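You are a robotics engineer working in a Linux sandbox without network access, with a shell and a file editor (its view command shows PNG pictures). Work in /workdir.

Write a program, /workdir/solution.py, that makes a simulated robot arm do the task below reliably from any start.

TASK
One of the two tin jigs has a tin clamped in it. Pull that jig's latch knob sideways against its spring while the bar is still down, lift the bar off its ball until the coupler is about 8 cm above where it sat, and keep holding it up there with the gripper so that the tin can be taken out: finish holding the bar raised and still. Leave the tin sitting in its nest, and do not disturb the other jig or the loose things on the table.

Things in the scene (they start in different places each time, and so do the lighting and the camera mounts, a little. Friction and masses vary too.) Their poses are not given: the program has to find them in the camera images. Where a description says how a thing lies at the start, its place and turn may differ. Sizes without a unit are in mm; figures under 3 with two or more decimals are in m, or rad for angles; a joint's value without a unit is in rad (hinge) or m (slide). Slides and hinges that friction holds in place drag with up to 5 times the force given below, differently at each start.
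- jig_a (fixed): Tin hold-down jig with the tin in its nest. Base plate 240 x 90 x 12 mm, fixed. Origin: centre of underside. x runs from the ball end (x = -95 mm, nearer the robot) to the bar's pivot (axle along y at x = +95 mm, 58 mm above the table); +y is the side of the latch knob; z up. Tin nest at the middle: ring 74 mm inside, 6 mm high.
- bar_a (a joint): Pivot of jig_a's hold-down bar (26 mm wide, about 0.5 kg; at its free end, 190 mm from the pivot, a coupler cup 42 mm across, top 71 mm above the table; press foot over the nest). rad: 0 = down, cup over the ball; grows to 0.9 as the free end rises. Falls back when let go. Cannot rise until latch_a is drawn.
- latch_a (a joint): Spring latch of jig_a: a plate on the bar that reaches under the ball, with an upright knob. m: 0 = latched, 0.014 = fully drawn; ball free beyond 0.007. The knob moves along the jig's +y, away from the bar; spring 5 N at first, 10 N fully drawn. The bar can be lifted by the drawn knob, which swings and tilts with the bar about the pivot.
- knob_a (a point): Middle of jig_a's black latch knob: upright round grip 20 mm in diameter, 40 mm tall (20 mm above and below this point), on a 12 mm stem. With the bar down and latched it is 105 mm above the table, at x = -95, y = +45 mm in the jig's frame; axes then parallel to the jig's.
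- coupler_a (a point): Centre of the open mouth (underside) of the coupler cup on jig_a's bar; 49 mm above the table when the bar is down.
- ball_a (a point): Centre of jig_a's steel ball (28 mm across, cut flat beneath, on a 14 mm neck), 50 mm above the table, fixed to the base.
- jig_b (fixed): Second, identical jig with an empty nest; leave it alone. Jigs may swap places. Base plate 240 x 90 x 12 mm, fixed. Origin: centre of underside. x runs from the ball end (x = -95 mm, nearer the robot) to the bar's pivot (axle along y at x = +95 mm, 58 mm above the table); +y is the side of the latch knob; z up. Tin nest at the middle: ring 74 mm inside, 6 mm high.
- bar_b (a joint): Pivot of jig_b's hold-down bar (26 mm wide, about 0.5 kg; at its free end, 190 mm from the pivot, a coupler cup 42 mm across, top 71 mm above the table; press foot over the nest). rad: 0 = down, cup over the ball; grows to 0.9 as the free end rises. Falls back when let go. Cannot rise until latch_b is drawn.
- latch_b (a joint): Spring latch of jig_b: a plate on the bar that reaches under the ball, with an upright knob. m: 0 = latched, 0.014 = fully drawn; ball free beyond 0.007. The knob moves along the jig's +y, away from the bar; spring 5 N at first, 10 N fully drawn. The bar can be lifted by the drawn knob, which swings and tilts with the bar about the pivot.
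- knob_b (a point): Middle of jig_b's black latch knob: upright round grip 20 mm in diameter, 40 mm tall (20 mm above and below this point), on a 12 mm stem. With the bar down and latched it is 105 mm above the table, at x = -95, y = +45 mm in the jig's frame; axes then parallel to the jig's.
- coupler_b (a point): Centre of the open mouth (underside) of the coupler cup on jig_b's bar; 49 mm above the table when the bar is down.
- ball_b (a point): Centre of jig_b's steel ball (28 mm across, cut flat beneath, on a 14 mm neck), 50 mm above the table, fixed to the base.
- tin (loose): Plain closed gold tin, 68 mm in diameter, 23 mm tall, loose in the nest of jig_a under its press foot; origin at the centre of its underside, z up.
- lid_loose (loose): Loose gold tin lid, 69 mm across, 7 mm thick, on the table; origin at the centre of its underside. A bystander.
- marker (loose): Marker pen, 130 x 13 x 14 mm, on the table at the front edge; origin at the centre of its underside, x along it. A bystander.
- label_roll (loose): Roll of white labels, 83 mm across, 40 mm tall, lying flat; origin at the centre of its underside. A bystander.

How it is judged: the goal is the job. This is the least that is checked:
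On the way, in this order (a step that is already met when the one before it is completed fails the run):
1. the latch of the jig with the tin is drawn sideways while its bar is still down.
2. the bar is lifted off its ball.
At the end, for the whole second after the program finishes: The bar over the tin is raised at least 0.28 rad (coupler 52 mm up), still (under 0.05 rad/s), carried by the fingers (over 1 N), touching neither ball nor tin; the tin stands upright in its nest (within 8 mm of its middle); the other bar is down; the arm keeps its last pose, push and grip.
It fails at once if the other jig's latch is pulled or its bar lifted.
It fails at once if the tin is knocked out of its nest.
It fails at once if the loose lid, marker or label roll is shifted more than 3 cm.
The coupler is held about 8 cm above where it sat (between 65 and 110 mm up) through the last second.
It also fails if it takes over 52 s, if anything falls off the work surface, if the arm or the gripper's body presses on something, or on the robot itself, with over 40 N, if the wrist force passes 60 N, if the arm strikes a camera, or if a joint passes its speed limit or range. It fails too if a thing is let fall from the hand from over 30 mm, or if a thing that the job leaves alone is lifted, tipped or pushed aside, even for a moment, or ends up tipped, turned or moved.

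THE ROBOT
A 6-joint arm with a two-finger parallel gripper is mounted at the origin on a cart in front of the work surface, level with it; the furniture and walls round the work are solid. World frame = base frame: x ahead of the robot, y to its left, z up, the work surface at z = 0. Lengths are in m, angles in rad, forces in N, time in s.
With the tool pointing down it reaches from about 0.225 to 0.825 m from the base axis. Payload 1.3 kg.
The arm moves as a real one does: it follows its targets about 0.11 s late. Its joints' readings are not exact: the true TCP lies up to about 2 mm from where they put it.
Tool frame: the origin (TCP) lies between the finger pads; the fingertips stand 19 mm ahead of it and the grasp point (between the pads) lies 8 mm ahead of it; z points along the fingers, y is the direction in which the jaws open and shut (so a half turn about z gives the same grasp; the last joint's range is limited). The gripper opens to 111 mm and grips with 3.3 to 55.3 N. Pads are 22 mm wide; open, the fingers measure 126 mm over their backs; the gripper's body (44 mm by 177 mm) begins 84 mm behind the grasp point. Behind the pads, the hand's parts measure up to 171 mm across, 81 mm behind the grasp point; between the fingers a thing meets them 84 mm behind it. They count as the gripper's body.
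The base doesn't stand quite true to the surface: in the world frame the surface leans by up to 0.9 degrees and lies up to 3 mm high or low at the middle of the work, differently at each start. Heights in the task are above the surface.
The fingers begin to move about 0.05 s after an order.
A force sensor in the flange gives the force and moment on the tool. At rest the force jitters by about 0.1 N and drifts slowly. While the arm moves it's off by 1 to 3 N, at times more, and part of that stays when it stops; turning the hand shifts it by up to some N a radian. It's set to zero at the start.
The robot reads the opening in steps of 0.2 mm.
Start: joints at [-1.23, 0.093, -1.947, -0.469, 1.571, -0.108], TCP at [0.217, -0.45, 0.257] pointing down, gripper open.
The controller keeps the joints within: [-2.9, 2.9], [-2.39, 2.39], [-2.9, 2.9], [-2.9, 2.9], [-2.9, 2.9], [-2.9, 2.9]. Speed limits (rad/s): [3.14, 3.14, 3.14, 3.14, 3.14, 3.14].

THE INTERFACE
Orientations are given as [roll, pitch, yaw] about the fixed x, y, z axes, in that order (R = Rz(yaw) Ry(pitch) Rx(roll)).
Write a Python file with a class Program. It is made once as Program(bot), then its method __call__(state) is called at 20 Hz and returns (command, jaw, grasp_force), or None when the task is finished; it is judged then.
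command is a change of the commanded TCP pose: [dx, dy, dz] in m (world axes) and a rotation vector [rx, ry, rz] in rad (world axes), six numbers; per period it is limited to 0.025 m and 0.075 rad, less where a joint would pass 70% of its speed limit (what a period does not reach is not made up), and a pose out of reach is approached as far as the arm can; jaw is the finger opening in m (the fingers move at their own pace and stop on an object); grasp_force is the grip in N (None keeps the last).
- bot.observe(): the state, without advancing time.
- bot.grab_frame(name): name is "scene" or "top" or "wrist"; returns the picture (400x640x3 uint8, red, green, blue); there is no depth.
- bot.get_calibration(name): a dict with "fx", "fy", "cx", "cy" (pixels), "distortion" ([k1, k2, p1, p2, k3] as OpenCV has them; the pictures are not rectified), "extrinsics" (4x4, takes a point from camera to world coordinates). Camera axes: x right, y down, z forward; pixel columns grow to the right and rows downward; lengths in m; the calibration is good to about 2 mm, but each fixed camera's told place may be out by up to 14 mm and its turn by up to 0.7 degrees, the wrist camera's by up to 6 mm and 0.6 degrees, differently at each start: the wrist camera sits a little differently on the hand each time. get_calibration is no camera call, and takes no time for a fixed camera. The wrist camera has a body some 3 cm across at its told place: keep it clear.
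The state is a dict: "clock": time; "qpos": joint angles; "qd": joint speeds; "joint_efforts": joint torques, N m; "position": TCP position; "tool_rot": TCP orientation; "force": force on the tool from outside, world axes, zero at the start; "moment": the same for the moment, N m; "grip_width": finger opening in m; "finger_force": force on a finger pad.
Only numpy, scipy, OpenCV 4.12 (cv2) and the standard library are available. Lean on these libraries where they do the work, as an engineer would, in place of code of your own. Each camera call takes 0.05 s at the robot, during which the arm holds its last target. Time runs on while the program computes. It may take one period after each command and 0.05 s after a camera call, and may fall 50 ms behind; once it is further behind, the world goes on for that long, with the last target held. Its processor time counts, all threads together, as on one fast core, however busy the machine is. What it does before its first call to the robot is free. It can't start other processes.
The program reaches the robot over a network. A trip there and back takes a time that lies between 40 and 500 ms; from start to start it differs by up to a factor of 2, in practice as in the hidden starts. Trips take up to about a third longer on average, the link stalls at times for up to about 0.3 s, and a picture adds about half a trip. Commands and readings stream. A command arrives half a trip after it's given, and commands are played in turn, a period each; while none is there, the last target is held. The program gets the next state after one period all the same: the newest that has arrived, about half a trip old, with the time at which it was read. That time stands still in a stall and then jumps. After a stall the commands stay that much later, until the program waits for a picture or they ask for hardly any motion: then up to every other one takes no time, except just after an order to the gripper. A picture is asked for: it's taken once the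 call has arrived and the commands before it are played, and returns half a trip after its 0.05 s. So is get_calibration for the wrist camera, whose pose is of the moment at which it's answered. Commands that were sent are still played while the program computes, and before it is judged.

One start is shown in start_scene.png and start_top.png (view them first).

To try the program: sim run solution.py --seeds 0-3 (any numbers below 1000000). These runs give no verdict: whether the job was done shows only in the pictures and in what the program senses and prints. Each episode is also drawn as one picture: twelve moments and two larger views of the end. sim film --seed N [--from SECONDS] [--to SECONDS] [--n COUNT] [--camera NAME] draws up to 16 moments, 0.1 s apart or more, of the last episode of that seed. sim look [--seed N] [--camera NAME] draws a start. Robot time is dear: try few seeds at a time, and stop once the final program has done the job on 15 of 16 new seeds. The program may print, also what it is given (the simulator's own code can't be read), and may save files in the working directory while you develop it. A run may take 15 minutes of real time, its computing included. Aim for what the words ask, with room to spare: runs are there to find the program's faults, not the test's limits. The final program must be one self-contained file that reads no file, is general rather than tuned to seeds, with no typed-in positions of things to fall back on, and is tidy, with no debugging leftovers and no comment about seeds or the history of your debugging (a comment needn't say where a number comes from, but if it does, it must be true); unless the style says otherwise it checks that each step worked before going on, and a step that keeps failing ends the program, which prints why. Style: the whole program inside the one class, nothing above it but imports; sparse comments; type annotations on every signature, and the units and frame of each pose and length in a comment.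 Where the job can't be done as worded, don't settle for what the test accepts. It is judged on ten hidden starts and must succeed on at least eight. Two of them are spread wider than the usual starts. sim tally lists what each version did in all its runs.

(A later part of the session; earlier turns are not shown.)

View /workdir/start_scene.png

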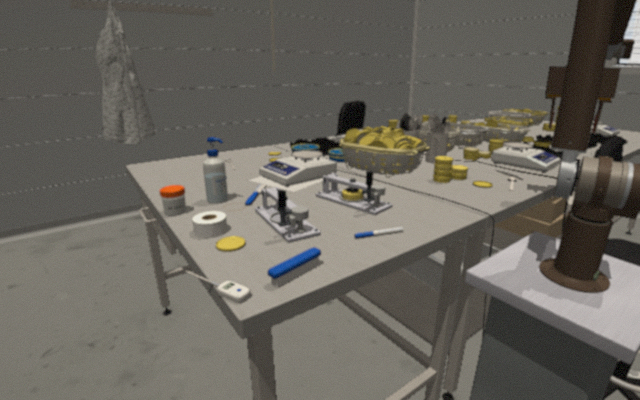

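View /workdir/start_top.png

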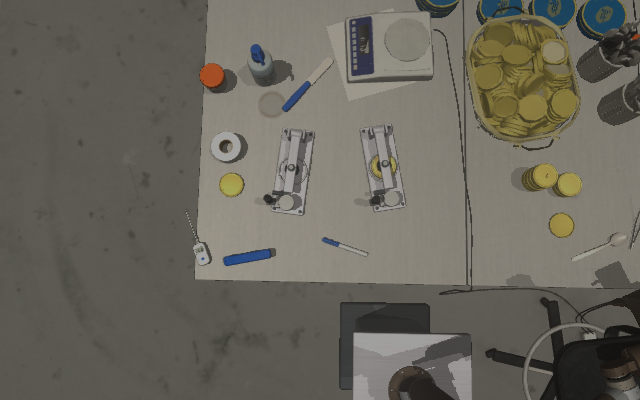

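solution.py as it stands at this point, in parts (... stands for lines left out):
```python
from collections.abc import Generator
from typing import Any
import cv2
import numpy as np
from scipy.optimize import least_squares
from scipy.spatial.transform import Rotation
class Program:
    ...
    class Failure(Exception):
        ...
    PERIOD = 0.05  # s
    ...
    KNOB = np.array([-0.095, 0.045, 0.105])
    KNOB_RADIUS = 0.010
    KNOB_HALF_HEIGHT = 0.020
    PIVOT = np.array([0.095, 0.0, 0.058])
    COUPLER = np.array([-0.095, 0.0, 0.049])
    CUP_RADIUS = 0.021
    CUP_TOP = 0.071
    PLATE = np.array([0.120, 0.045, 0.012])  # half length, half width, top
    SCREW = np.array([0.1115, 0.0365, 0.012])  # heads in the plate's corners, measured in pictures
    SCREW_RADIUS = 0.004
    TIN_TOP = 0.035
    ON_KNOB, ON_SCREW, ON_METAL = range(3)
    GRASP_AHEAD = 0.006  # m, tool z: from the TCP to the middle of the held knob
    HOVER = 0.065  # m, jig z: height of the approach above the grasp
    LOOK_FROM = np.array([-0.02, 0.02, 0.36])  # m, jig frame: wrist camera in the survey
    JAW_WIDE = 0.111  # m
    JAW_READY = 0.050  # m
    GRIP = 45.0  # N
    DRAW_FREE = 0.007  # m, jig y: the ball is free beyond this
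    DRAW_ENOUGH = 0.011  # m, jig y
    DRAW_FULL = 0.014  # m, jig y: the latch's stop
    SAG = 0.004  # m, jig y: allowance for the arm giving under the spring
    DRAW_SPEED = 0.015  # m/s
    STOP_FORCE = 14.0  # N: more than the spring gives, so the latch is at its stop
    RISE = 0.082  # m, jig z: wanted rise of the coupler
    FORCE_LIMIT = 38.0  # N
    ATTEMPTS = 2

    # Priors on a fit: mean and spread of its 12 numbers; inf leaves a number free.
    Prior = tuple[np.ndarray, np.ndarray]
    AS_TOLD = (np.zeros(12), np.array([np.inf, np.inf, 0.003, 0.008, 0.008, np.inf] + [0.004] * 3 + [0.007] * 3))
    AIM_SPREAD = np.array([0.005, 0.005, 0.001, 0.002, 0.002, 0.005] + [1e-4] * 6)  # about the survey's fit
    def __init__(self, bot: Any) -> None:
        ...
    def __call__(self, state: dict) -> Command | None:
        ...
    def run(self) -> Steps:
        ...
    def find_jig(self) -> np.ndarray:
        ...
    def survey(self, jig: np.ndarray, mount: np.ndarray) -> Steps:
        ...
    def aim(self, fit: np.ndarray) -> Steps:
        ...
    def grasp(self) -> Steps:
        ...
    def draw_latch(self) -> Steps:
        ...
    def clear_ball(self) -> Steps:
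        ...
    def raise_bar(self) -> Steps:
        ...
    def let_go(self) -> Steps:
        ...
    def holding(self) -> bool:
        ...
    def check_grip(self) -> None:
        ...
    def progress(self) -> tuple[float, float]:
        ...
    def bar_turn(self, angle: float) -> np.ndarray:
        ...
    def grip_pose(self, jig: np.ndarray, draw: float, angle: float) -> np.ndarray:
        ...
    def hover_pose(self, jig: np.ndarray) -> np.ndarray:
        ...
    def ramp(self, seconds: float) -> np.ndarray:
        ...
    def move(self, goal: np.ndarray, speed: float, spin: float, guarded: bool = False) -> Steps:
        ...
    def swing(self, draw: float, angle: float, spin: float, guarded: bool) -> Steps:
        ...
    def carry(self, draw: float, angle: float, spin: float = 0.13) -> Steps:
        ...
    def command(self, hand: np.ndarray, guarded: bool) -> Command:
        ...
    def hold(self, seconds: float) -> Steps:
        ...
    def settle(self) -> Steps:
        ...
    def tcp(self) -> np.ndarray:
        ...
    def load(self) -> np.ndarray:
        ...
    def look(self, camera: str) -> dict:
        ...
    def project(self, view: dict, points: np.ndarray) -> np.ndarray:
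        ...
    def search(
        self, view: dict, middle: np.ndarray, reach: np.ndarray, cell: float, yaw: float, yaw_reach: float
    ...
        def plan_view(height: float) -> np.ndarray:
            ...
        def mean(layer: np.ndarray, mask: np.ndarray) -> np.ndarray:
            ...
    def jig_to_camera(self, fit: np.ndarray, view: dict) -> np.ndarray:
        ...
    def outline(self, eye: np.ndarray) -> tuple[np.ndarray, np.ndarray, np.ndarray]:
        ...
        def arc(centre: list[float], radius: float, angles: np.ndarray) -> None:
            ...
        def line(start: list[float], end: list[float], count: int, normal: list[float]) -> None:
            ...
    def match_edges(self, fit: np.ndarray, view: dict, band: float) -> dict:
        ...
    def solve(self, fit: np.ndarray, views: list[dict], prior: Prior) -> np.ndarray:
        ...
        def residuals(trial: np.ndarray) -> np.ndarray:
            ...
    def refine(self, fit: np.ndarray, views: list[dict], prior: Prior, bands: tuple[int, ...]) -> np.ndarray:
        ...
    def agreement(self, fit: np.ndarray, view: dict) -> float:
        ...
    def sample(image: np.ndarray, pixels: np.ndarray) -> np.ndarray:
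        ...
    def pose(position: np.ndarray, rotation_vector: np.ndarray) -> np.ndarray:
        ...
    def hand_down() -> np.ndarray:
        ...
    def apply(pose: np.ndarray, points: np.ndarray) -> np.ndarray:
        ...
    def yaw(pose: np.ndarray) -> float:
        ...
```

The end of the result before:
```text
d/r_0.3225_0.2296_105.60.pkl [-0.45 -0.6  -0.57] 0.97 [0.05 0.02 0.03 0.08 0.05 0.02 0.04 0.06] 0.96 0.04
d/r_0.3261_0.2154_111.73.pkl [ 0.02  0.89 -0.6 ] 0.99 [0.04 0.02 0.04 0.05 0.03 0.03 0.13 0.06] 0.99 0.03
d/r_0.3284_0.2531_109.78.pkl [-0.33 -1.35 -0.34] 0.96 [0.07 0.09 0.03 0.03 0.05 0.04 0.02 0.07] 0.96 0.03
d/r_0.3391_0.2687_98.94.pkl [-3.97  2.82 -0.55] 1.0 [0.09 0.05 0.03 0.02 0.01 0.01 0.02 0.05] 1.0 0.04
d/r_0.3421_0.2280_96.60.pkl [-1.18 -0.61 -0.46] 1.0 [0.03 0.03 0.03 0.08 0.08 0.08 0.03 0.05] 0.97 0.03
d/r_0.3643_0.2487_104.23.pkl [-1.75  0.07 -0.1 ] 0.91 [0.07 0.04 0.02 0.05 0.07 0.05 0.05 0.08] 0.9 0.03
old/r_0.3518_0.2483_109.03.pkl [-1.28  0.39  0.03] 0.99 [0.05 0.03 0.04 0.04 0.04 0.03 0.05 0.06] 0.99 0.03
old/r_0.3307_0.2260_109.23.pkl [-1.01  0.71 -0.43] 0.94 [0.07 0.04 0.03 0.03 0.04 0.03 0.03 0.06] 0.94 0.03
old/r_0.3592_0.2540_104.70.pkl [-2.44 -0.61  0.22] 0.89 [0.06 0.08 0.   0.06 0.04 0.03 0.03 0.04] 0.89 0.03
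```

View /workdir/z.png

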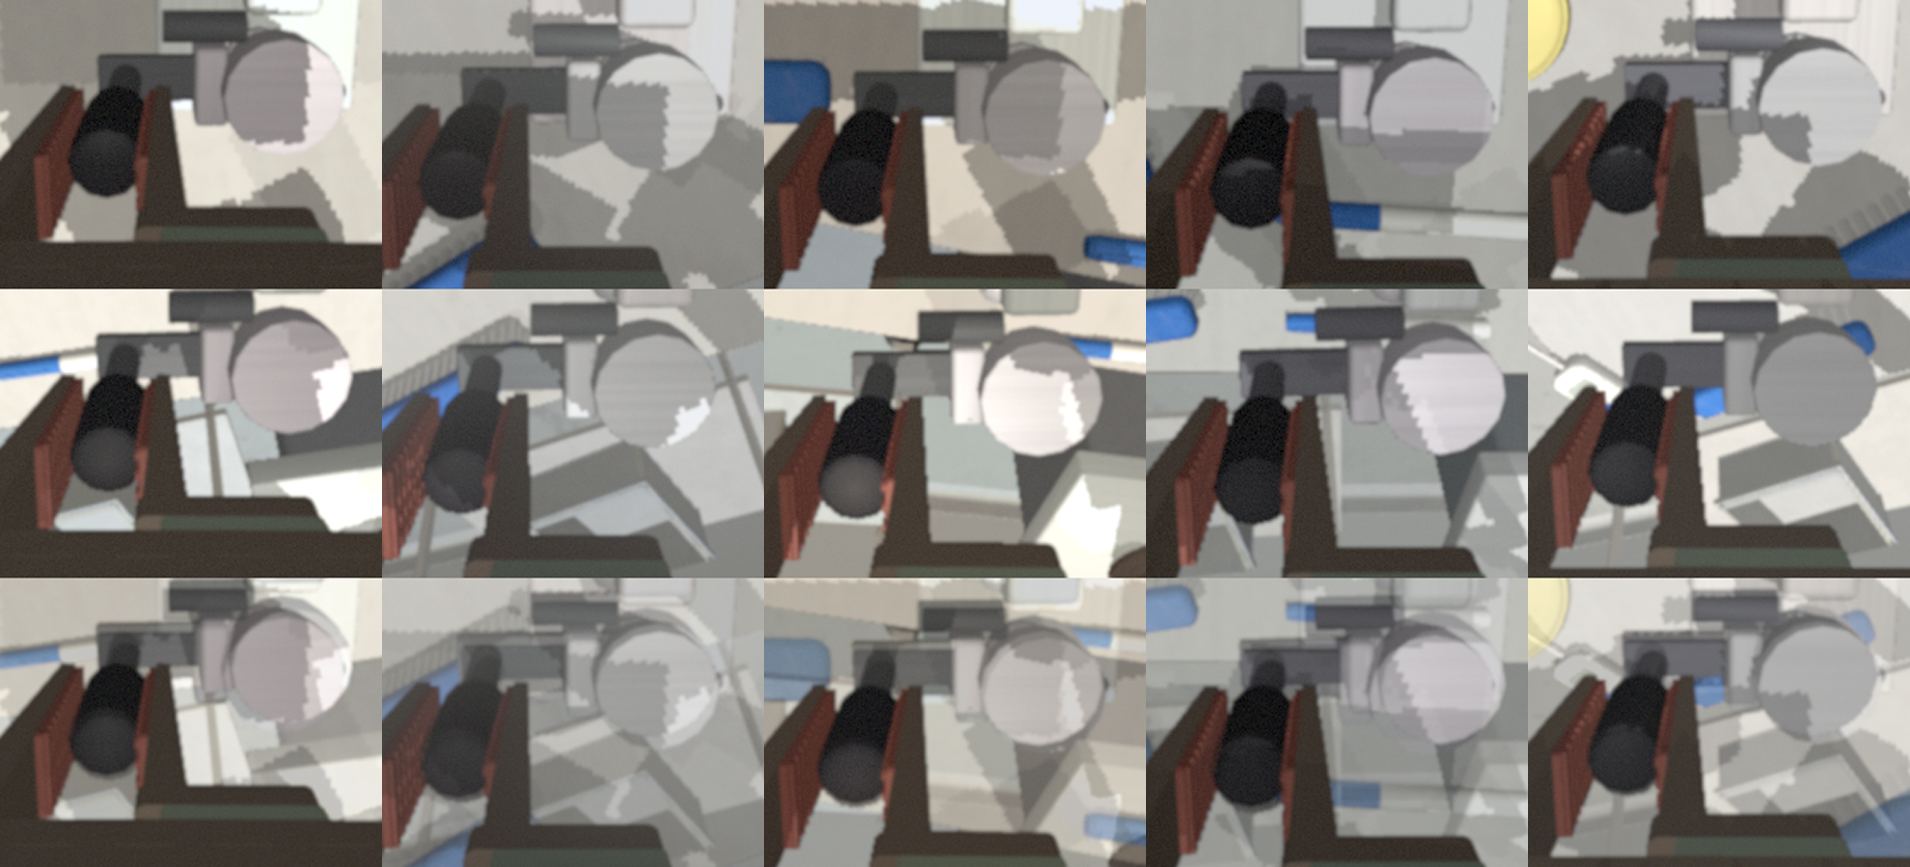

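```bash
cd /workdir; sed -i 's/RISE = 0.082 /RISE = 0.080 /' solution.py; cat solution.py tail.py > dbg.py; cat >> dbg.py <<'E'
    def raise_bar(s):
        if not hasattr(s,'once'):
            s.once=1; raise s.Failure('injected')
        yield from super().raise_bar()
E
sim run dbg.py --seeds 20; sed -n 1,300p solution.py
```

```text
seed 20: ran (40.04 s, 1.5 s of it while the program computed)
  peaks (forces smoothed over 0.04 s; joint_speed as a share of its limit): {'wrist_N': 12.02, 'joint_speed': 0.49}
  printed:
    search 0.3 [0.598 0.046] 0.229 0.93
    search 4.6 [0.6   0.058] 0.246 0.98
    search 8.9 [0.5938 0.0628] 0.228 0.99
    fit [ 0.5981  0.0597  0.0008 -0.0117 -0.0045  0.2455  0.0015  0.0024  0.0021 -0.001   0.001   0.0002] [1. 1.]
    fit [ 0.5942  0.0631  0.0003 -0.0112 -0.0045  0.2506  0.0015  0.0024  0.0021 -0.001   0.001   0.0002] [1.]
    settle 14.2 F [-0.3 -0.2  0.2] err [ 0.  -0.1 -0.4] cmd [0. 0.] got  w 0.050096 0.0
    settle 15.2 F [ 0.3 -0.   0.1] err [-0.  -0.4 -0.4] cmd [0. 0.] got  w 0.01919 45.0
    settle 17.0 F [ 1.9 -8.2 -0.8] err [-0.1 -9.8 -0.4] cmd [18.  0.] got [ 8.614 -0.   ] w 0.019392 45.2
    settle 17.9 F [ 1.7 -9.3 -0.3] err [ -0.1 -11.4  -0.4] cmd [23.386  0.   ] got [12.458 -0.   ] w 0.019392 45.2
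    settle 19.8 F [ 4.2 -9.3 -1.5] err [ -1.6 -11.   -5.4] cmd [23.386  0.06 ] got [12.797  0.033] w 0.019392 45.2
    Attempt 1: injected
    settle 20.3 F [ 4.1 -9.1 -1.8] err [ -1.6 -11.   -5.4] cmd [23.386  0.06 ] got [12.804  0.033] w 0.019392 45.2
    fit [ 0.5939  0.0636 -0.0003 -0.0111 -0.0044  0.2511  0.0015  0.0024  0.0021 -0.001   0.001   0.0002] [1.]
    settle 27.3 F [ 0.  -0.1  0.4] err [0.2 0.6 0.2] cmd [0. 0.] got [1.013 0.003] w 0.050096 0.0
    settle 28.3 F [ 0.7 -0.  -0.1] err [ 0.  -0.9  0.2] cmd [0. 0.] got [-0.501  0.003] w 0.01919 45.0
    settle 30.1 F [ 0.9 -8.7  0.5] err [-0.  -9.6  0.2] cmd [18.  0.] got [ 9.302 -0.   ] w 0.019392 45.1
    settle 31.1 F [-0.3 -9.9  0.7] err [  0.  -11.    0.2] cmd [22.698  0.   ] got [12.628 -0.   ] w 0.019392 45.1
    settle 33.1 F [ 3.7 -9.5 -1.6] err [ -1.7 -10.5  -5.3] cmd [22.698  0.06 ] got [13.14   0.031] w 0.019392 45.1
    settle 36.8 F [-5.2 -8.8  5.7] err [ -5.8 -11.8  -3.7] cmd [22.698  0.459] got [11.809  0.425] w 0.019392 45.0
    Holding the bar with the coupler 79 mm up
    d/r_0.3391_0.2687_98.94.pkl
seed 20 drawn, picture: /workdir/pics/film_16_20.png
1 run
from collections.abc import Generator
from typing import Any

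import cv2
import numpy as np
from scipy.optimize import least_squares
from scipy.spatial.transform import Rotation


class Program:
    """Finds the jig with the tin, draws its latch by the knob and holds its bar raised.

    Units are m, rad, N and s. A pose is a 4x4 matrix in the world frame unless noted.
    A fit is 12 numbers: the jig's position and rotation vector (world frame), then the
    shift and rotation vector from the told to the true wrist camera (camera frame).
    """

    Command = tuple[np.ndarray, float, float]
    Steps = Generator[Command, None, Any]

    class Failure(Exception):
        """A step did not work."""

    PERIOD = 0.05  # s

    # Jig geometry: m, jig frame, bar down and latched.
    KNOB = np.array([-0.095, 0.045, 0.105])
    KNOB_RADIUS = 0.010
    KNOB_HALF_HEIGHT = 0.020
    PIVOT = np.array([0.095, 0.0, 0.058])
    COUPLER = np.array([-0.095, 0.0, 0.049])
    CUP_RADIUS = 0.021
    CUP_TOP = 0.071
    PLATE = np.array([0.120, 0.045, 0.012])  # half length, half width, top
    SCREW = np.array([0.1115, 0.0365, 0.012])  # heads in the plate's corners, measured in pictures
    SCREW_RADIUS = 0.004
    TIN_TOP = 0.035
    ON_KNOB, ON_SCREW, ON_METAL = range(3)

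    GRASP_AHEAD = 0.006  # m, tool z: from the TCP to the middle of the held knob
    HOVER = 0.065  # m, jig z: height of the approach above the grasp
    LOOK_FROM = np.array([-0.02, 0.02, 0.36])  # m, jig frame: wrist camera in the survey
    JAW_WIDE = 0.111  # m
    JAW_READY = 0.050  # m
    GRIP = 45.0  # N
    DRAW_FREE = 0.007  # m, jig y: the ball is free beyond this
    DRAW_ENOUGH = 0.011  # m, jig y
    DRAW_FULL = 0.014  # m, jig y: the latch's stop
    SAG = 0.004  # m, jig y: allowance for the arm giving under the spring
    DRAW_SPEED = 0.015  # m/s
    STOP_FORCE = 14.0  # N: more than the spring gives, so the latch is at its stop
    RISE = 0.080  # m, jig z: wanted rise of the coupler
    FORCE_LIMIT = 38.0  # N
    ATTEMPTS = 2

    # Priors on a fit: mean and spread of its 12 numbers; inf leaves a number free.
    Prior = tuple[np.ndarray, np.ndarray]
    AS_TOLD = (np.zeros(12), np.array([np.inf, np.inf, 0.003, 0.008, 0.008, np.inf] + [0.004] * 3 + [0.007] * 3))
    AIM_SPREAD = np.array([0.005, 0.005, 0.001, 0.002, 0.002, 0.005] + [1e-4] * 6)  # about the survey's fit

    def __init__(self, bot: Any) -> None:
        cv2.setNumThreads(1)
        self.bot = bot
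        self.state: dict = {}
        self.target = np.eye(4)  # commanded TCP pose
        self.jaw = self.JAW_WIDE
        self.tare = np.zeros(3)  # N, world frame: force reading with the hand free
        self.jig = np.eye(4)  # pose of the jig with the tin
        self.rest = np.zeros(3)  # m, jig frame: TCP on the knob before the draw
        self.draw = 0.0  # m, jig y: commanded latch draw
        self.angle = 0.0  # rad: commanded bar angle
        self.steps = self.run()

    def __call__(self, state: dict) -> Command | None:
        self.state = state
        try:
            return next(self.steps, None)
        except self.Failure as failure:
            print(f"Stopped: {failure}")
            return None

    # The job

    def run(self) -> Steps:
        self.target = self.tcp()
        mount = np.linalg.inv(self.target) @ self.bot.get_calibration("wrist")["extrinsics"]
        fit = yield from self.survey(self.find_jig(), mount)
        for attempt in range(1, self.ATTEMPTS + 1):
            fit = yield from self.aim(fit)
            self.jig = self.pose(fit[:3], fit[3:6])
            try:
                yield from self.grasp()
                yield from self.draw_latch()
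                yield from self.clear_ball()
                yield from self.raise_bar()
                return
            except self.Failure as failure:
                print(f"Attempt {attempt}: {failure}")
                yield from self.let_go()
        raise self.Failure("the bar could not be raised")

    def find_jig(self) -> np.ndarray:
        """Rough pose of the jig with the tin, from the top camera."""
        for _ in range(self.ATTEMPTS):
            view = self.look("top")
            jig, score = self.search(view, np.array([0.58, 0.1]), np.array([0.3, 0.55]), 0.003, 0.0, np.pi / 2)
            if score > 0.3:
                return jig
        raise self.Failure("no jig with a tin is seen from the top camera")

    def survey(self, jig: np.ndarray, mount: np.ndarray) -> Steps:
        """Fits the jig in two wrist views whose opposite turns reveal the camera's mounting error.

        mount is the wrist camera's told pose in the tool frame. Returns the fit.
        """
        views = []
        for turn in (-1.5, 1.5):
            yaw, bearing = self.yaw(jig), np.arctan2(jig[1, 3], jig[0, 3])
            hand_yaw = np.clip(yaw + turn, bearing - 2.6, bearing + 2.6)  # the last joint's range
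            hand = self.pose(np.zeros(3), np.array([0.0, 0.0, hand_yaw])) @ self.hand_down()
            hand[:3, 3] = self.apply(jig, self.LOOK_FROM) - hand[:3, :3] @ mount[:3, 3]
            yield from self.move(hand, 0.3, 0.9)
            for _ in range(self.ATTEMPTS):
                yield from self.hold(0.4)
                view = self.look("wrist")
                seen, score = self.search(view, jig[:2, 3], np.array([0.06, 0.06]), 0.002, yaw, 0.25)
                fit = np.r_[seen[:3, 3], 0.0, 0.0, self.yaw(seen), np.zeros(6)]
                fit = self.refine(fit, [view], self.AS_TOLD, (7, 5, 4, 3))
                if score > 0.3 and self.agreement(fit, view) > 0.5:
                    break
            else:
                raise self.Failure("the wrist camera does not confirm the jig with the tin")
            views.append(view)
            jig = self.pose(fit[:3], np.array([0.0, 0.0, fit[5]]))
        return self.refine(self.solve(fit, views, self.AS_TOLD), views, self.AS_TOLD, (3,))

    def aim(self, fit: np.ndarray) -> Steps:
        """Hovers over the knob and refits there, as the arm's reading error differs from pose to pose."""
        yield from self.move(self.hover_pose(self.pose(fit[:3], fit[3:6])), 0.2, 0.9)
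        for _ in range(self.ATTEMPTS):
            yield from self.hold(0.4)
            view = self.look("wrist")
            closer = self.refine(fit, [view], (fit, self.AIM_SPREAD), (14, 10, 6, 4, 3))
            if self.agreement(closer, view) > 0.5:
                return closer
        raise self.Failure("the knob is not seen below the fingers")

    def grasp(self) -> Steps:
        self.target = self.tcp()  # the arm is at rest: take out its offset from the command
        self.draw = self.angle = 0.0
        self.jaw = self.JAW_READY
        self.tare = self.state["force"].copy()
        yield from self.move(self.hover_pose(self.jig), 0.05, 0.2)
        yield from self.move(self.grip_pose(self.jig, 0.0, 0.0), 0.04, 0.2, guarded=True)
        yield from self.settle()
        if np.linalg.norm(self.load()) > 10.0:
            raise self.Failure("the open fingers press on something")
        self.tare = self.state["force"].copy()
        self.jaw = 0.0
        yield from self.hold(0.5)
        yield from self.settle()
        self.check_grip()
        self.rest = self.apply(np.linalg.inv(self.jig), self.state["position"])

    def draw_latch(self) -> Steps:
        """The arm gives under the spring, so the command is advanced until the knob has come."""
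        for _ in range(5):
            drawn = self.progress()[0]
            pull = -self.load()[1]
            if drawn > self.DRAW_ENOUGH or (drawn > self.DRAW_FREE and pull > self.STOP_FORCE):
                if pull < 3.0:
                    raise self.Failure(f"the latch spring is not felt ({pull:.1f} N)")
                return
            yield from self.carry(max(self.draw + self.DRAW_FULL - drawn, self.DRAW_FULL + self.SAG), self.angle)
        raise self.Failure(f"the latch comes only {1000 * self.progress()[0]:.1f} mm")

    def clear_ball(self) -> Steps:
        """Lifts in short steps, which keep the force low should the latch still hold."""
        for angle in (0.06, 0.10, 0.14, 0.18):
            yield from self.carry(self.draw, angle, 0.05)
            yield from self.draw_latch()
            if self.progress()[1] > 0.025:
                return
            if -self.load()[2] > 15.0:
                break
        raise self.Failure("the latch still holds the ball")

    def raise_bar(self) -> Steps:
        x, _, z = self.PIVOT - self.COUPLER
        wanted = np.arcsin((self.RISE - z) / np.hypot(x, z)) + np.arctan2(z, x)
        for _ in range(4):
            yield from self.carry(self.draw, self.angle + np.clip(wanted - self.progress()[1], -0.1, wanted))
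            before = self.progress()[1]
            yield from self.hold(0.8)
            self.check_grip()
            angle = self.progress()[1]
            rise = self.apply(self.bar_turn(angle), self.COUPLER)[2] - self.COUPLER[2]
            if abs(rise - self.RISE) < 0.006 and abs(angle - before) < 0.005:
                print(f"Holding the bar with the coupler {1000 * rise:.0f} mm up")
                return
        raise self.Failure("the bar does not come to rest at its height")

    def let_go(self) -> Steps:
        """Sets a held bar down and eases its latch back, then opens and withdraws."""
        yield from self.settle()
        if self.holding():
            yield from self.swing(self.draw, 0.0, 0.15, guarded=False)
            yield from self.swing(0.0, 0.0, 0.15, guarded=False)
        self.jaw = self.JAW_READY
        yield from self.hold(0.6)
        above = self.target.copy()
        above[2, 3] += self.HOVER
        yield from self.move(above, 0.1, 0.5)
        self.jaw = self.JAW_WIDE

    def holding(self) -> bool:
        return abs(self.state["grip_width"] - 2 * self.KNOB_RADIUS) < 0.004 and self.state["finger_force"] > 10.0

    def check_grip(self) -> None:
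        if not self.holding():
            raise self.Failure(f"the knob is not in the fingers (opening {1000 * self.state['grip_width']:.1f} mm)")

    def progress(self) -> tuple[float, float]:
        """Latch draw (m, jig y) and bar angle (rad), from how the TCP has moved since the grasp."""
        now = self.apply(np.linalg.inv(self.jig), self.state["position"]) - self.PIVOT
        rest = self.rest - self.PIVOT
        return now[1] - rest[1], np.arctan2(now[2], -now[0]) - np.arctan2(rest[2], -rest[0])

    # Motion

    def bar_turn(self, angle: float) -> np.ndarray:
        """Motion of the bar, in the jig frame, when it is raised by angle."""
        turn = self.pose(np.zeros(3), np.array([0.0, angle, 0.0]))
        turn[:3, 3] = self.PIVOT - turn[:3, :3] @ self.PIVOT
        return turn

    def grip_pose(self, jig: np.ndarray, draw: float, angle: float) -> np.ndarray:
        """TCP pose on the knob, jaws along the latch, for a latch draw (m) and a bar angle."""
        hand = self.hand_down()
        hand[:3, 3] = self.KNOB + [0.0, draw, self.GRASP_AHEAD]
        return jig @ self.bar_turn(angle) @ hand

    def hover_pose(self, jig: np.ndarray) -> np.ndarray:
        hand = self.grip_pose(jig, 0.0, 0.0)
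        hand[:3, 3] += self.HOVER * jig[:3, 2]
        return hand

    def ramp(self, seconds: float) -> np.ndarray:
        """Share of a motion done after each period, with a smooth start and stop."""
        t = np.linspace(0.0, 1.0, int(max(seconds, 0.4) / self.PERIOD) + 1)[1:]
        return t * t * (3 - 2 * t)

    def move(self, goal: np.ndarray, speed: float, spin: float, guarded: bool = False) -> Steps:
        """Straight move to the TCP pose goal at a mean speed (m/s) and spin (rad/s)."""
        start, end = (
            np.r_[hand[:3, 3], Rotation.from_matrix((hand @ self.hand_down())[:3, :3]).as_euler("xyz")]
            for hand in (self.target, goal)
        )
        change = end - start  # the yaw is not wrapped, so the last joint turns within its range
        for share in self.ramp(max(np.linalg.norm(change[:3]) / speed, np.linalg.norm(change[3:]) / spin)):
            now = start + share * change
            hand = self.pose(now[:3], Rotation.from_euler("xyz", now[3:]).as_rotvec()) @ self.hand_down()
            yield self.command(hand, guarded)

    def swing(self, draw: float, angle: float, spin: float, guarded: bool) -> Steps:
        """Takes the held knob to a latch draw (m, jig y) and bar angle at a mean spin (rad/s)."""
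        start = np.array([self.draw, self.angle])
        change = [draw, angle] - start
        for share in self.ramp(max(abs(change[0]) / self.DRAW_SPEED, abs(change[1]) / spin)):
            self.draw, self.angle = start + share * change
            yield self.command(self.grip_pose(self.jig, self.draw, self.angle), guarded)

    def carry(self, draw: float, angle: float, spin: float = 0.13) -> Steps:
        """A guarded swing that ends at rest with the grip checked."""
        yield from self.swing(draw, angle, spin, guarded=True)
        yield from self.settle()
        self.check_grip()

    def command(self, hand: np.ndarray, guarded: bool) -> Command:
        force = np.linalg.norm(self.state["force"] - self.tare)
        if guarded and force > self.FORCE_LIMIT:
            raise self.Failure(f"the hand meets {force:.0f} N")
        turn = Rotation.from_matrix(hand[:3, :3] @ self.target[:3, :3].T).as_rotvec()
        step = np.r_[hand[:3, 3] - self.target[:3, 3], turn]
        self.target = hand
        return step, self.jaw, self.GRIP

    def hold(self, seconds: float) -> Steps:
        for _ in range(round(seconds / self.PERIOD)):
            yield np.zeros(6), self.jaw, self.GRIP

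    def settle(self) -> Steps:
        """Waits until the state shows the arm some time after the last command was played."""
        self.bot.get_calibration("wrist")  # answered only once the queued commands are played
        until = self.bot.observe()["clock"] + 0.3
        while self.state["clock"] < until:
            yield from self.hold(self.PERIOD)

    def tcp(self) -> np.ndarray:
        return self.pose(self.state["position"], Rotation.from_euler("xyz", self.state["tool_rot"]).as_rotvec())
```

```bash
cd /workdir; python3 - <<'E'
s=open('solution.py').read()
s=s.replace('''            view = self.look("top")
            jig, score = self.search(view, np.array([0.58, 0.1]), np.array([0.3, 0.55]), 0.003, 0.0, np.pi / 2)
''','''            low, high = self.WORK_AREA
            jig, score = self.search(self.look("top"), (low + high) / 2, (high - low) / 2, 0.003, 0.0, np.pi / 2)
''')
s=s.replace('''    GRASP_AHEAD =''','''    WORK_AREA = np.array([[0.28, -0.45], [0.88, 0.65]])  # m, world x and y: corners of the searched region
    GRASP_AHEAD =''')
s=s.replace('''        """Finds the jig''','''        """Finds the jig''')
s=s.replace("Units are m, rad, N and s. A pose is a 4x4 matrix in the world frame unless noted.","Units are m, rad, N and s. A pose is a 4x4 matrix in the world frame unless noted;\n    forces, directions and lengths at the jig are in the jig's frame.")
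s=s.replace('''        """The arm gives under the spring, so the command is advanced until the knob has come."""''','''        """Pulls the knob sideways. The arm gives under the spring, so the measured draw decides."""''')
open('solution.py','w').write(s)
E
sim run solution.py --seeds 100-107
```

```text
seed 100: ran (28.05 s, 1.48 s of it while the program computed)
  peaks (forces smoothed over 0.04 s; joint_speed as a share of its limit): {'wrist_N': 17.58, 'joint_speed': 0.49}
  printed:
    Holding the bar with the coupler 82 mm up
seed 101: ran (27.42 s, 1.45 s of it while the program computed)
  peaks (forces smoothed over 0.04 s; joint_speed as a share of its limit): {'wrist_N': 12.71, 'joint_speed': 0.5}
  printed:
    Holding the bar with the coupler 82 mm up
seed 102: ran (27.67 s, 1.47 s of it while the program computed)
  peaks (forces smoothed over 0.04 s; joint_speed as a share of its limit): {'wrist_N': 19.57, 'joint_speed': 0.55}
  printed:
    Holding the bar with the coupler 81 mm up
seed 103: ran (25.04 s, 1.45 s of it while the program computed)
  peaks (forces smoothed over 0.04 s; joint_speed as a share of its limit): {'wrist_N': 10.82, 'joint_speed': 0.49}
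  printed:
    Holding the bar with the coupler 80 mm up
seed 104: ran (26.82 s, 1.48 s of it while the program computed)
  peaks (forces smoothed over 0.04 s; joint_speed as a share of its limit): {'wrist_N': 18.83, 'joint_speed': 0.54}
  printed:
    Holding the bar with the coupler 80 mm up
seed 105: ran (28.26 s, 1.49 s of it while the program computed)
  peaks (forces smoothed over 0.04 s; joint_speed as a share of its limit): {'wrist_N': 22.58, 'joint_speed': 0.51}
  printed:
    Holding the bar with the coupler 83 mm up
seed 106: ran (24.5 s, 1.48 s of it while the program computed)
  peaks (forces smoothed over 0.04 s; joint_speed as a share of its limit): {'wrist_N': 13.81, 'joint_speed': 0.48}
  printed:
    Holding the bar with the coupler 79 mm up
seed 107: ran (29.21 s, 1.48 s of it while the program computed)
  peaks (forces smoothed over 0.04 s; joint_speed as a share of its limit): {'wrist_N': 25.47, 'joint_speed': 0.5}
  printed:
    Holding the bar with the coupler 83 mm up
seed 100 drawn, picture: /workdir/pics/film_24_100.png
seed 101 drawn, picture: /workdir/pics/film_24_101.png
seed 102 drawn, picture: /workdir/pics/film_24_102.png
seed 103 drawn, picture: /workdir/pics/film_24_103.png
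seed 104 drawn, picture: /workdir/pics/film_24_104.png
seed 105 drawn, picture: /workdir/pics/film_24_105.png
seed 106 drawn, picture: /workdir/pics/film_24_106.png
seed 107 drawn, picture: /workdir/pics/film_24_107.png
8 run
```

```bash
cd /workdir; sim run solution.py --seeds 108-115; sim tally; python3 -c "
import cv2,glob,numpy as np
for n,r in (('z',range(100,108)),('z2',range(108,116))):
    T=[]
    for s in r:
        a=cv2.imread(glob.glob(f'pics/film_*_{s}.png')[0]);T.append(cv2.resize(a[675:],None,fx=.8,fy=.8,interpolation=cv2.INTER_AREA))
    cv2.imwrite(n+'.png',np.vstack([np.hstack(T[i:i+2]) for i in range(0,8,2)]))"
```

View /workdir/z.png

View /workdir/z2.png

```text
seed 108: ran (26.96 s, 1.45 s of it while the program computed)
  peaks (forces smoothed over 0.04 s; joint_speed as a share of its limit): {'wrist_N': 21.21, 'joint_speed': 0.5}
  printed:
    Holding the bar with the coupler 80 mm up
seed 109: ran (26.51 s, 1.46 s of it while the program computed)
  peaks (forces smoothed over 0.04 s; joint_speed as a share of its limit): {'wrist_N': 22.43, 'joint_speed': 0.52}
  printed:
    Holding the bar with the coupler 80 mm up
seed 110: ran (26.72 s, 1.42 s of it while the program computed)
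  peaks (forces smoothed over 0.04 s; joint_speed as a share of its limit): {'wrist_N': 22.95, 'joint_speed': 0.51}
  printed:
    Holding the bar with the coupler 80 mm up
seed 111: ran (28.74 s, 1.45 s of it while the program computed)
  peaks (forces smoothed over 0.04 s; joint_speed as a share of its limit): {'wrist_N': 24.07, 'joint_speed': 0.5}
  printed:
    Holding the bar with the coupler 82 mm up
seed 112: ran (27.76 s, 1.43 s of it while the program computed)
  peaks (forces smoothed over 0.04 s; joint_speed as a share of its limit): {'wrist_N': 21.12, 'joint_speed': 0.51}
  printed:
    Holding the bar with the coupler 82 mm up
seed 113: ran (27.99 s, 1.51 s of it while the program computed)
  peaks (forces smoothed over 0.04 s; joint_speed as a share of its limit): {'wrist_N': 26.5, 'joint_speed': 0.52}
  printed:
    Holding the bar with the coupler 82 mm up
seed 114: ran (24.82 s, 1.48 s of it while the program computed)
  peaks (forces smoothed over 0.04 s; joint_speed as a share of its limit): {'wrist_N': 14.22, 'joint_speed': 0.5}
  printed:
    Holding the bar with the coupler 80 mm up
seed 115: ran (26.37 s, 1.48 s of it while the program computed)
  peaks (forces smoothed over 0.04 s; joint_speed as a share of its limit): {'wrist_N': 14.82, 'joint_speed': 0.5}
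  printed:
    Holding the bar with the coupler 81 mm up
seed 108 drawn, picture: /workdir/pics/film_32_108.png
seed 109 drawn, picture: /workdir/pics/film_32_109.png
seed 110 drawn, picture: /workdir/pics/film_32_110.png
seed 111 drawn, picture: /workdir/pics/film_32_111.png
seed 112 drawn, picture: /workdir/pics/film_32_112.png
seed 113 drawn, picture: /workdir/pics/film_32_113.png
seed 114 drawn, picture: /workdir/pics/film_32_114.png
seed 115 drawn, picture: /workdir/pics/film_32_115.png
8 run
version 1, probe.py: 1 runs, on seeds 0; peak wrist force 0 N, highest fall 0 mm, largest shift of a thing to be left alone 0 mm
version 2, probe2.py: 3 runs, on seeds 0,15,20; peak wrist force 4 N, highest fall 0 mm, largest shift of a thing to be left alone 0 mm
version 3, dbg.py: 2 runs, on seeds 0-1; peak wrist force 61 N, highest fall 0 mm, largest shift of a thing to be left alone 0 mm
version 4, dbg.py: 3 runs, on seeds 0-2; peak wrist force 25 N, highest fall 0 mm, largest shift of a thing to be left alone 0 mm
version 5, dbg.py: 6 runs, on seeds 5-6,8,15,20-21; peak wrist force 26 N, highest fall 0 mm, largest shift of a thing to be left alone 0 mm
version 6, dbg.py: 1 runs, on seeds 20; peak wrist force 12 N, highest fall 0 mm, largest shift of a thing to be left alone 0 mm
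version 7, solution.py as it stands: 16 runs, on seeds 100-115; peak wrist force 26 N, highest fall 0 mm, largest shift of a thing to be left alone 0 mm
```

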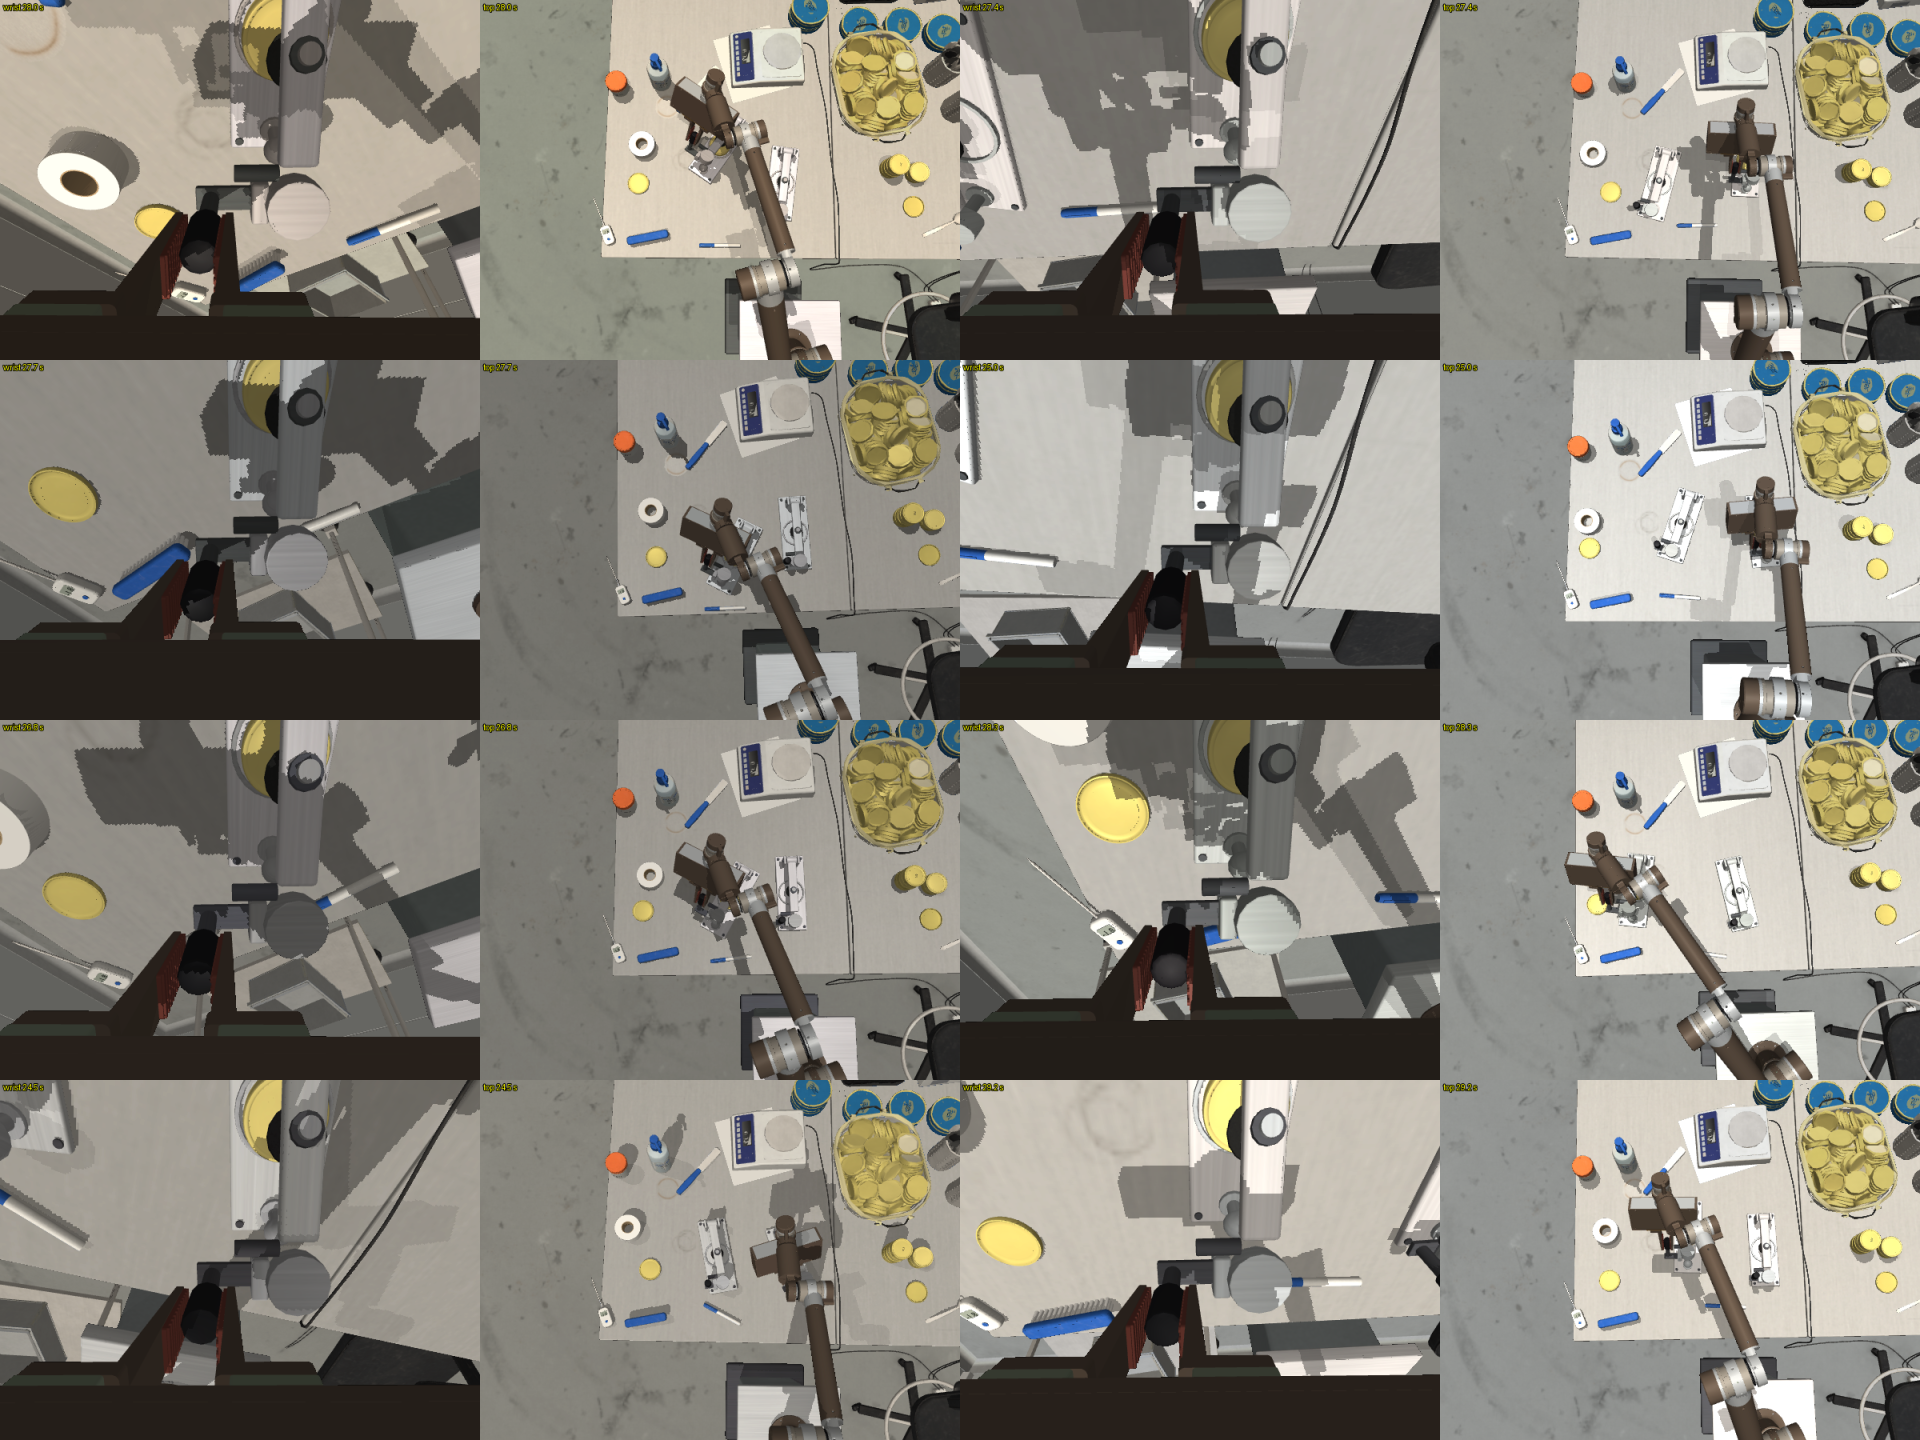

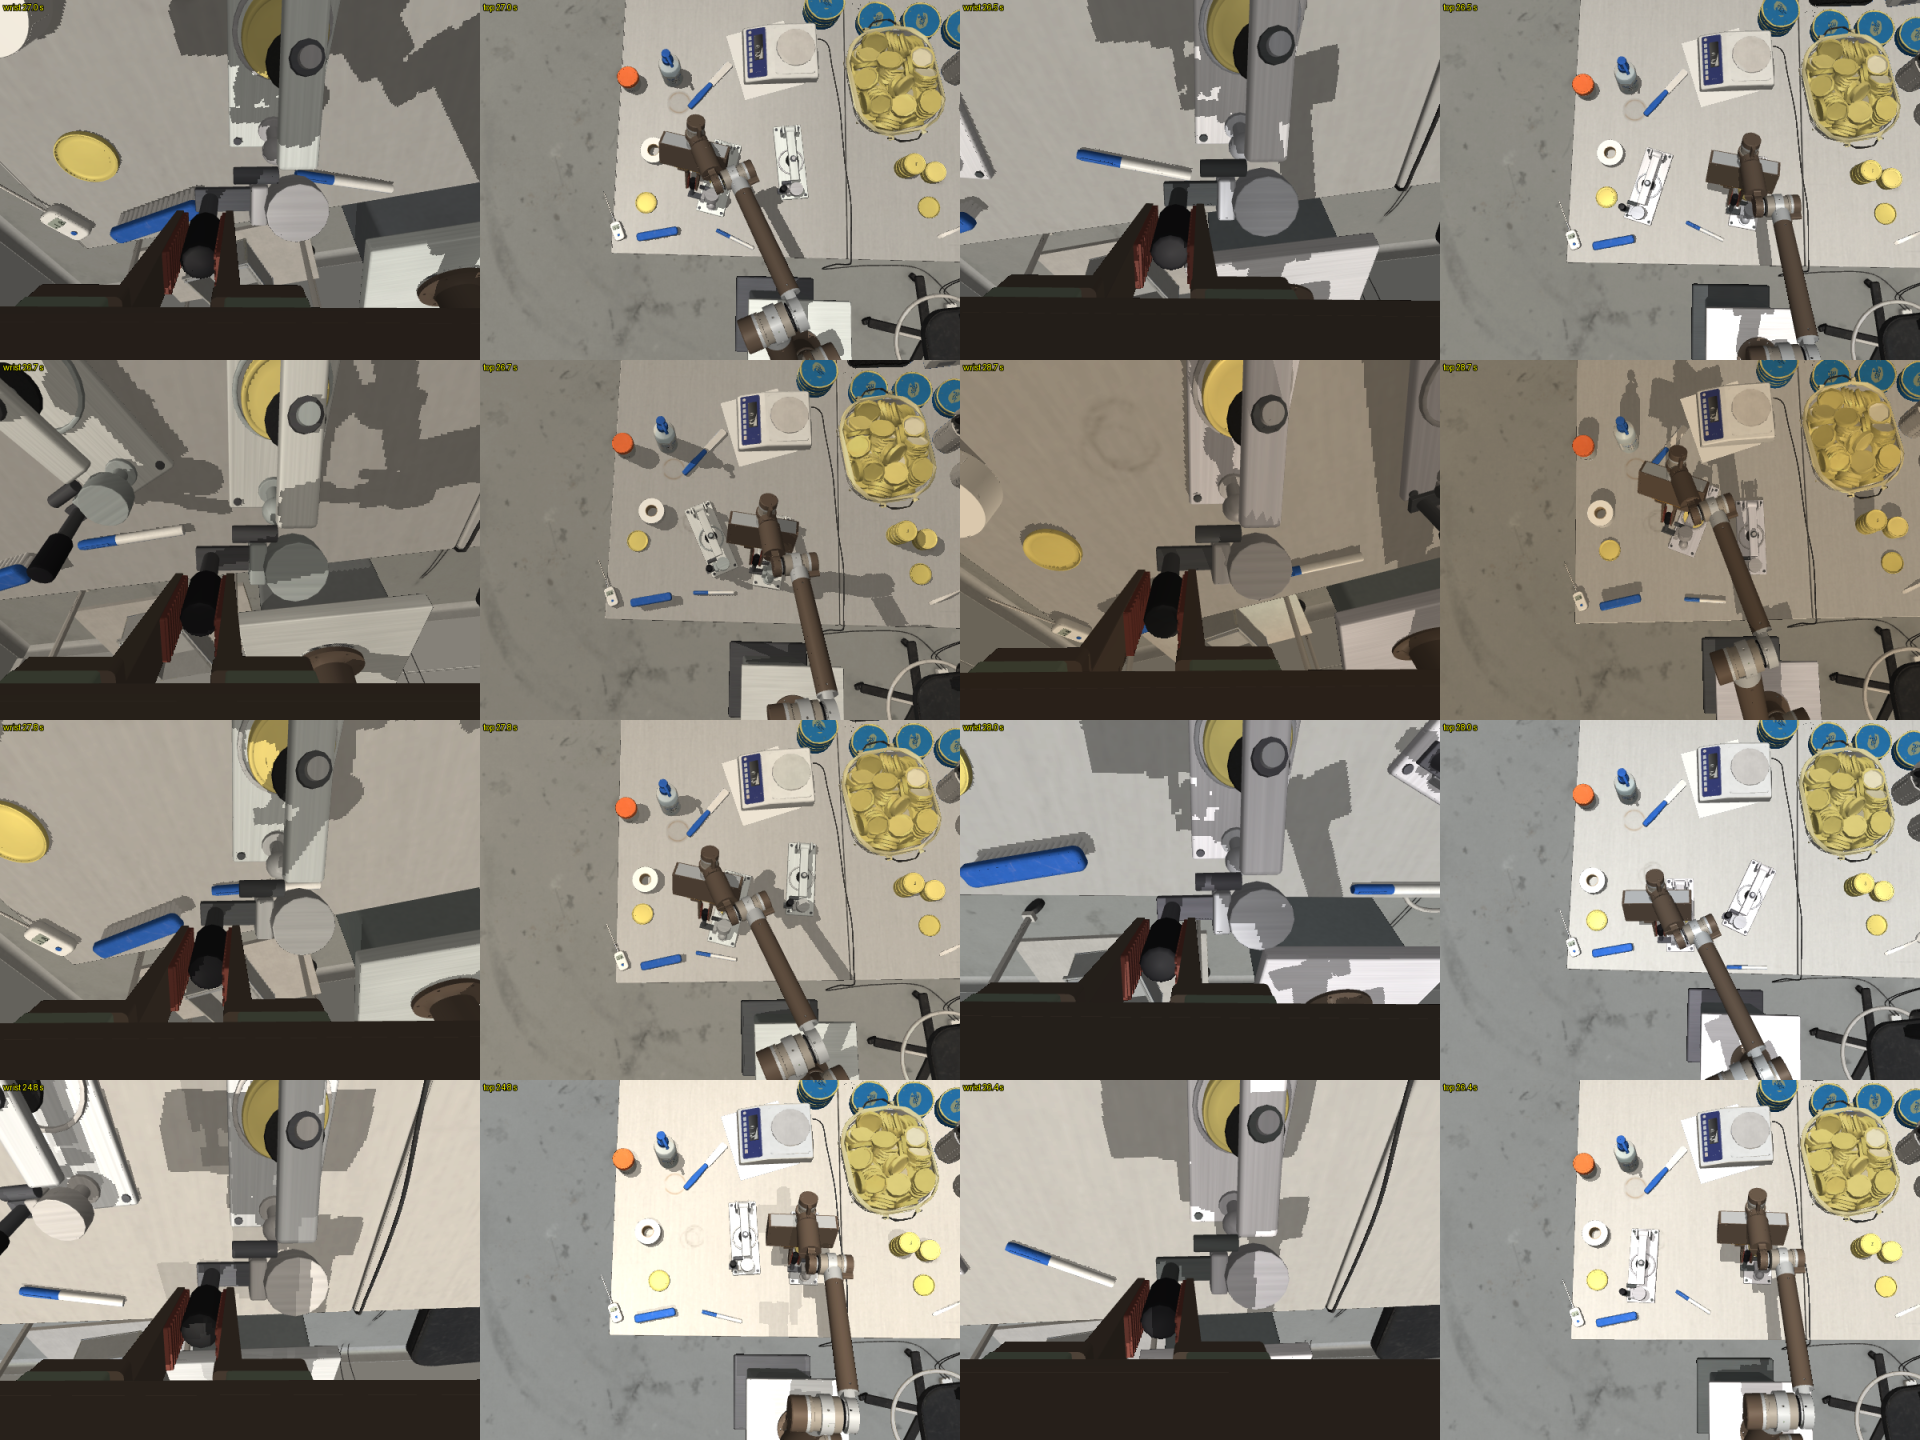

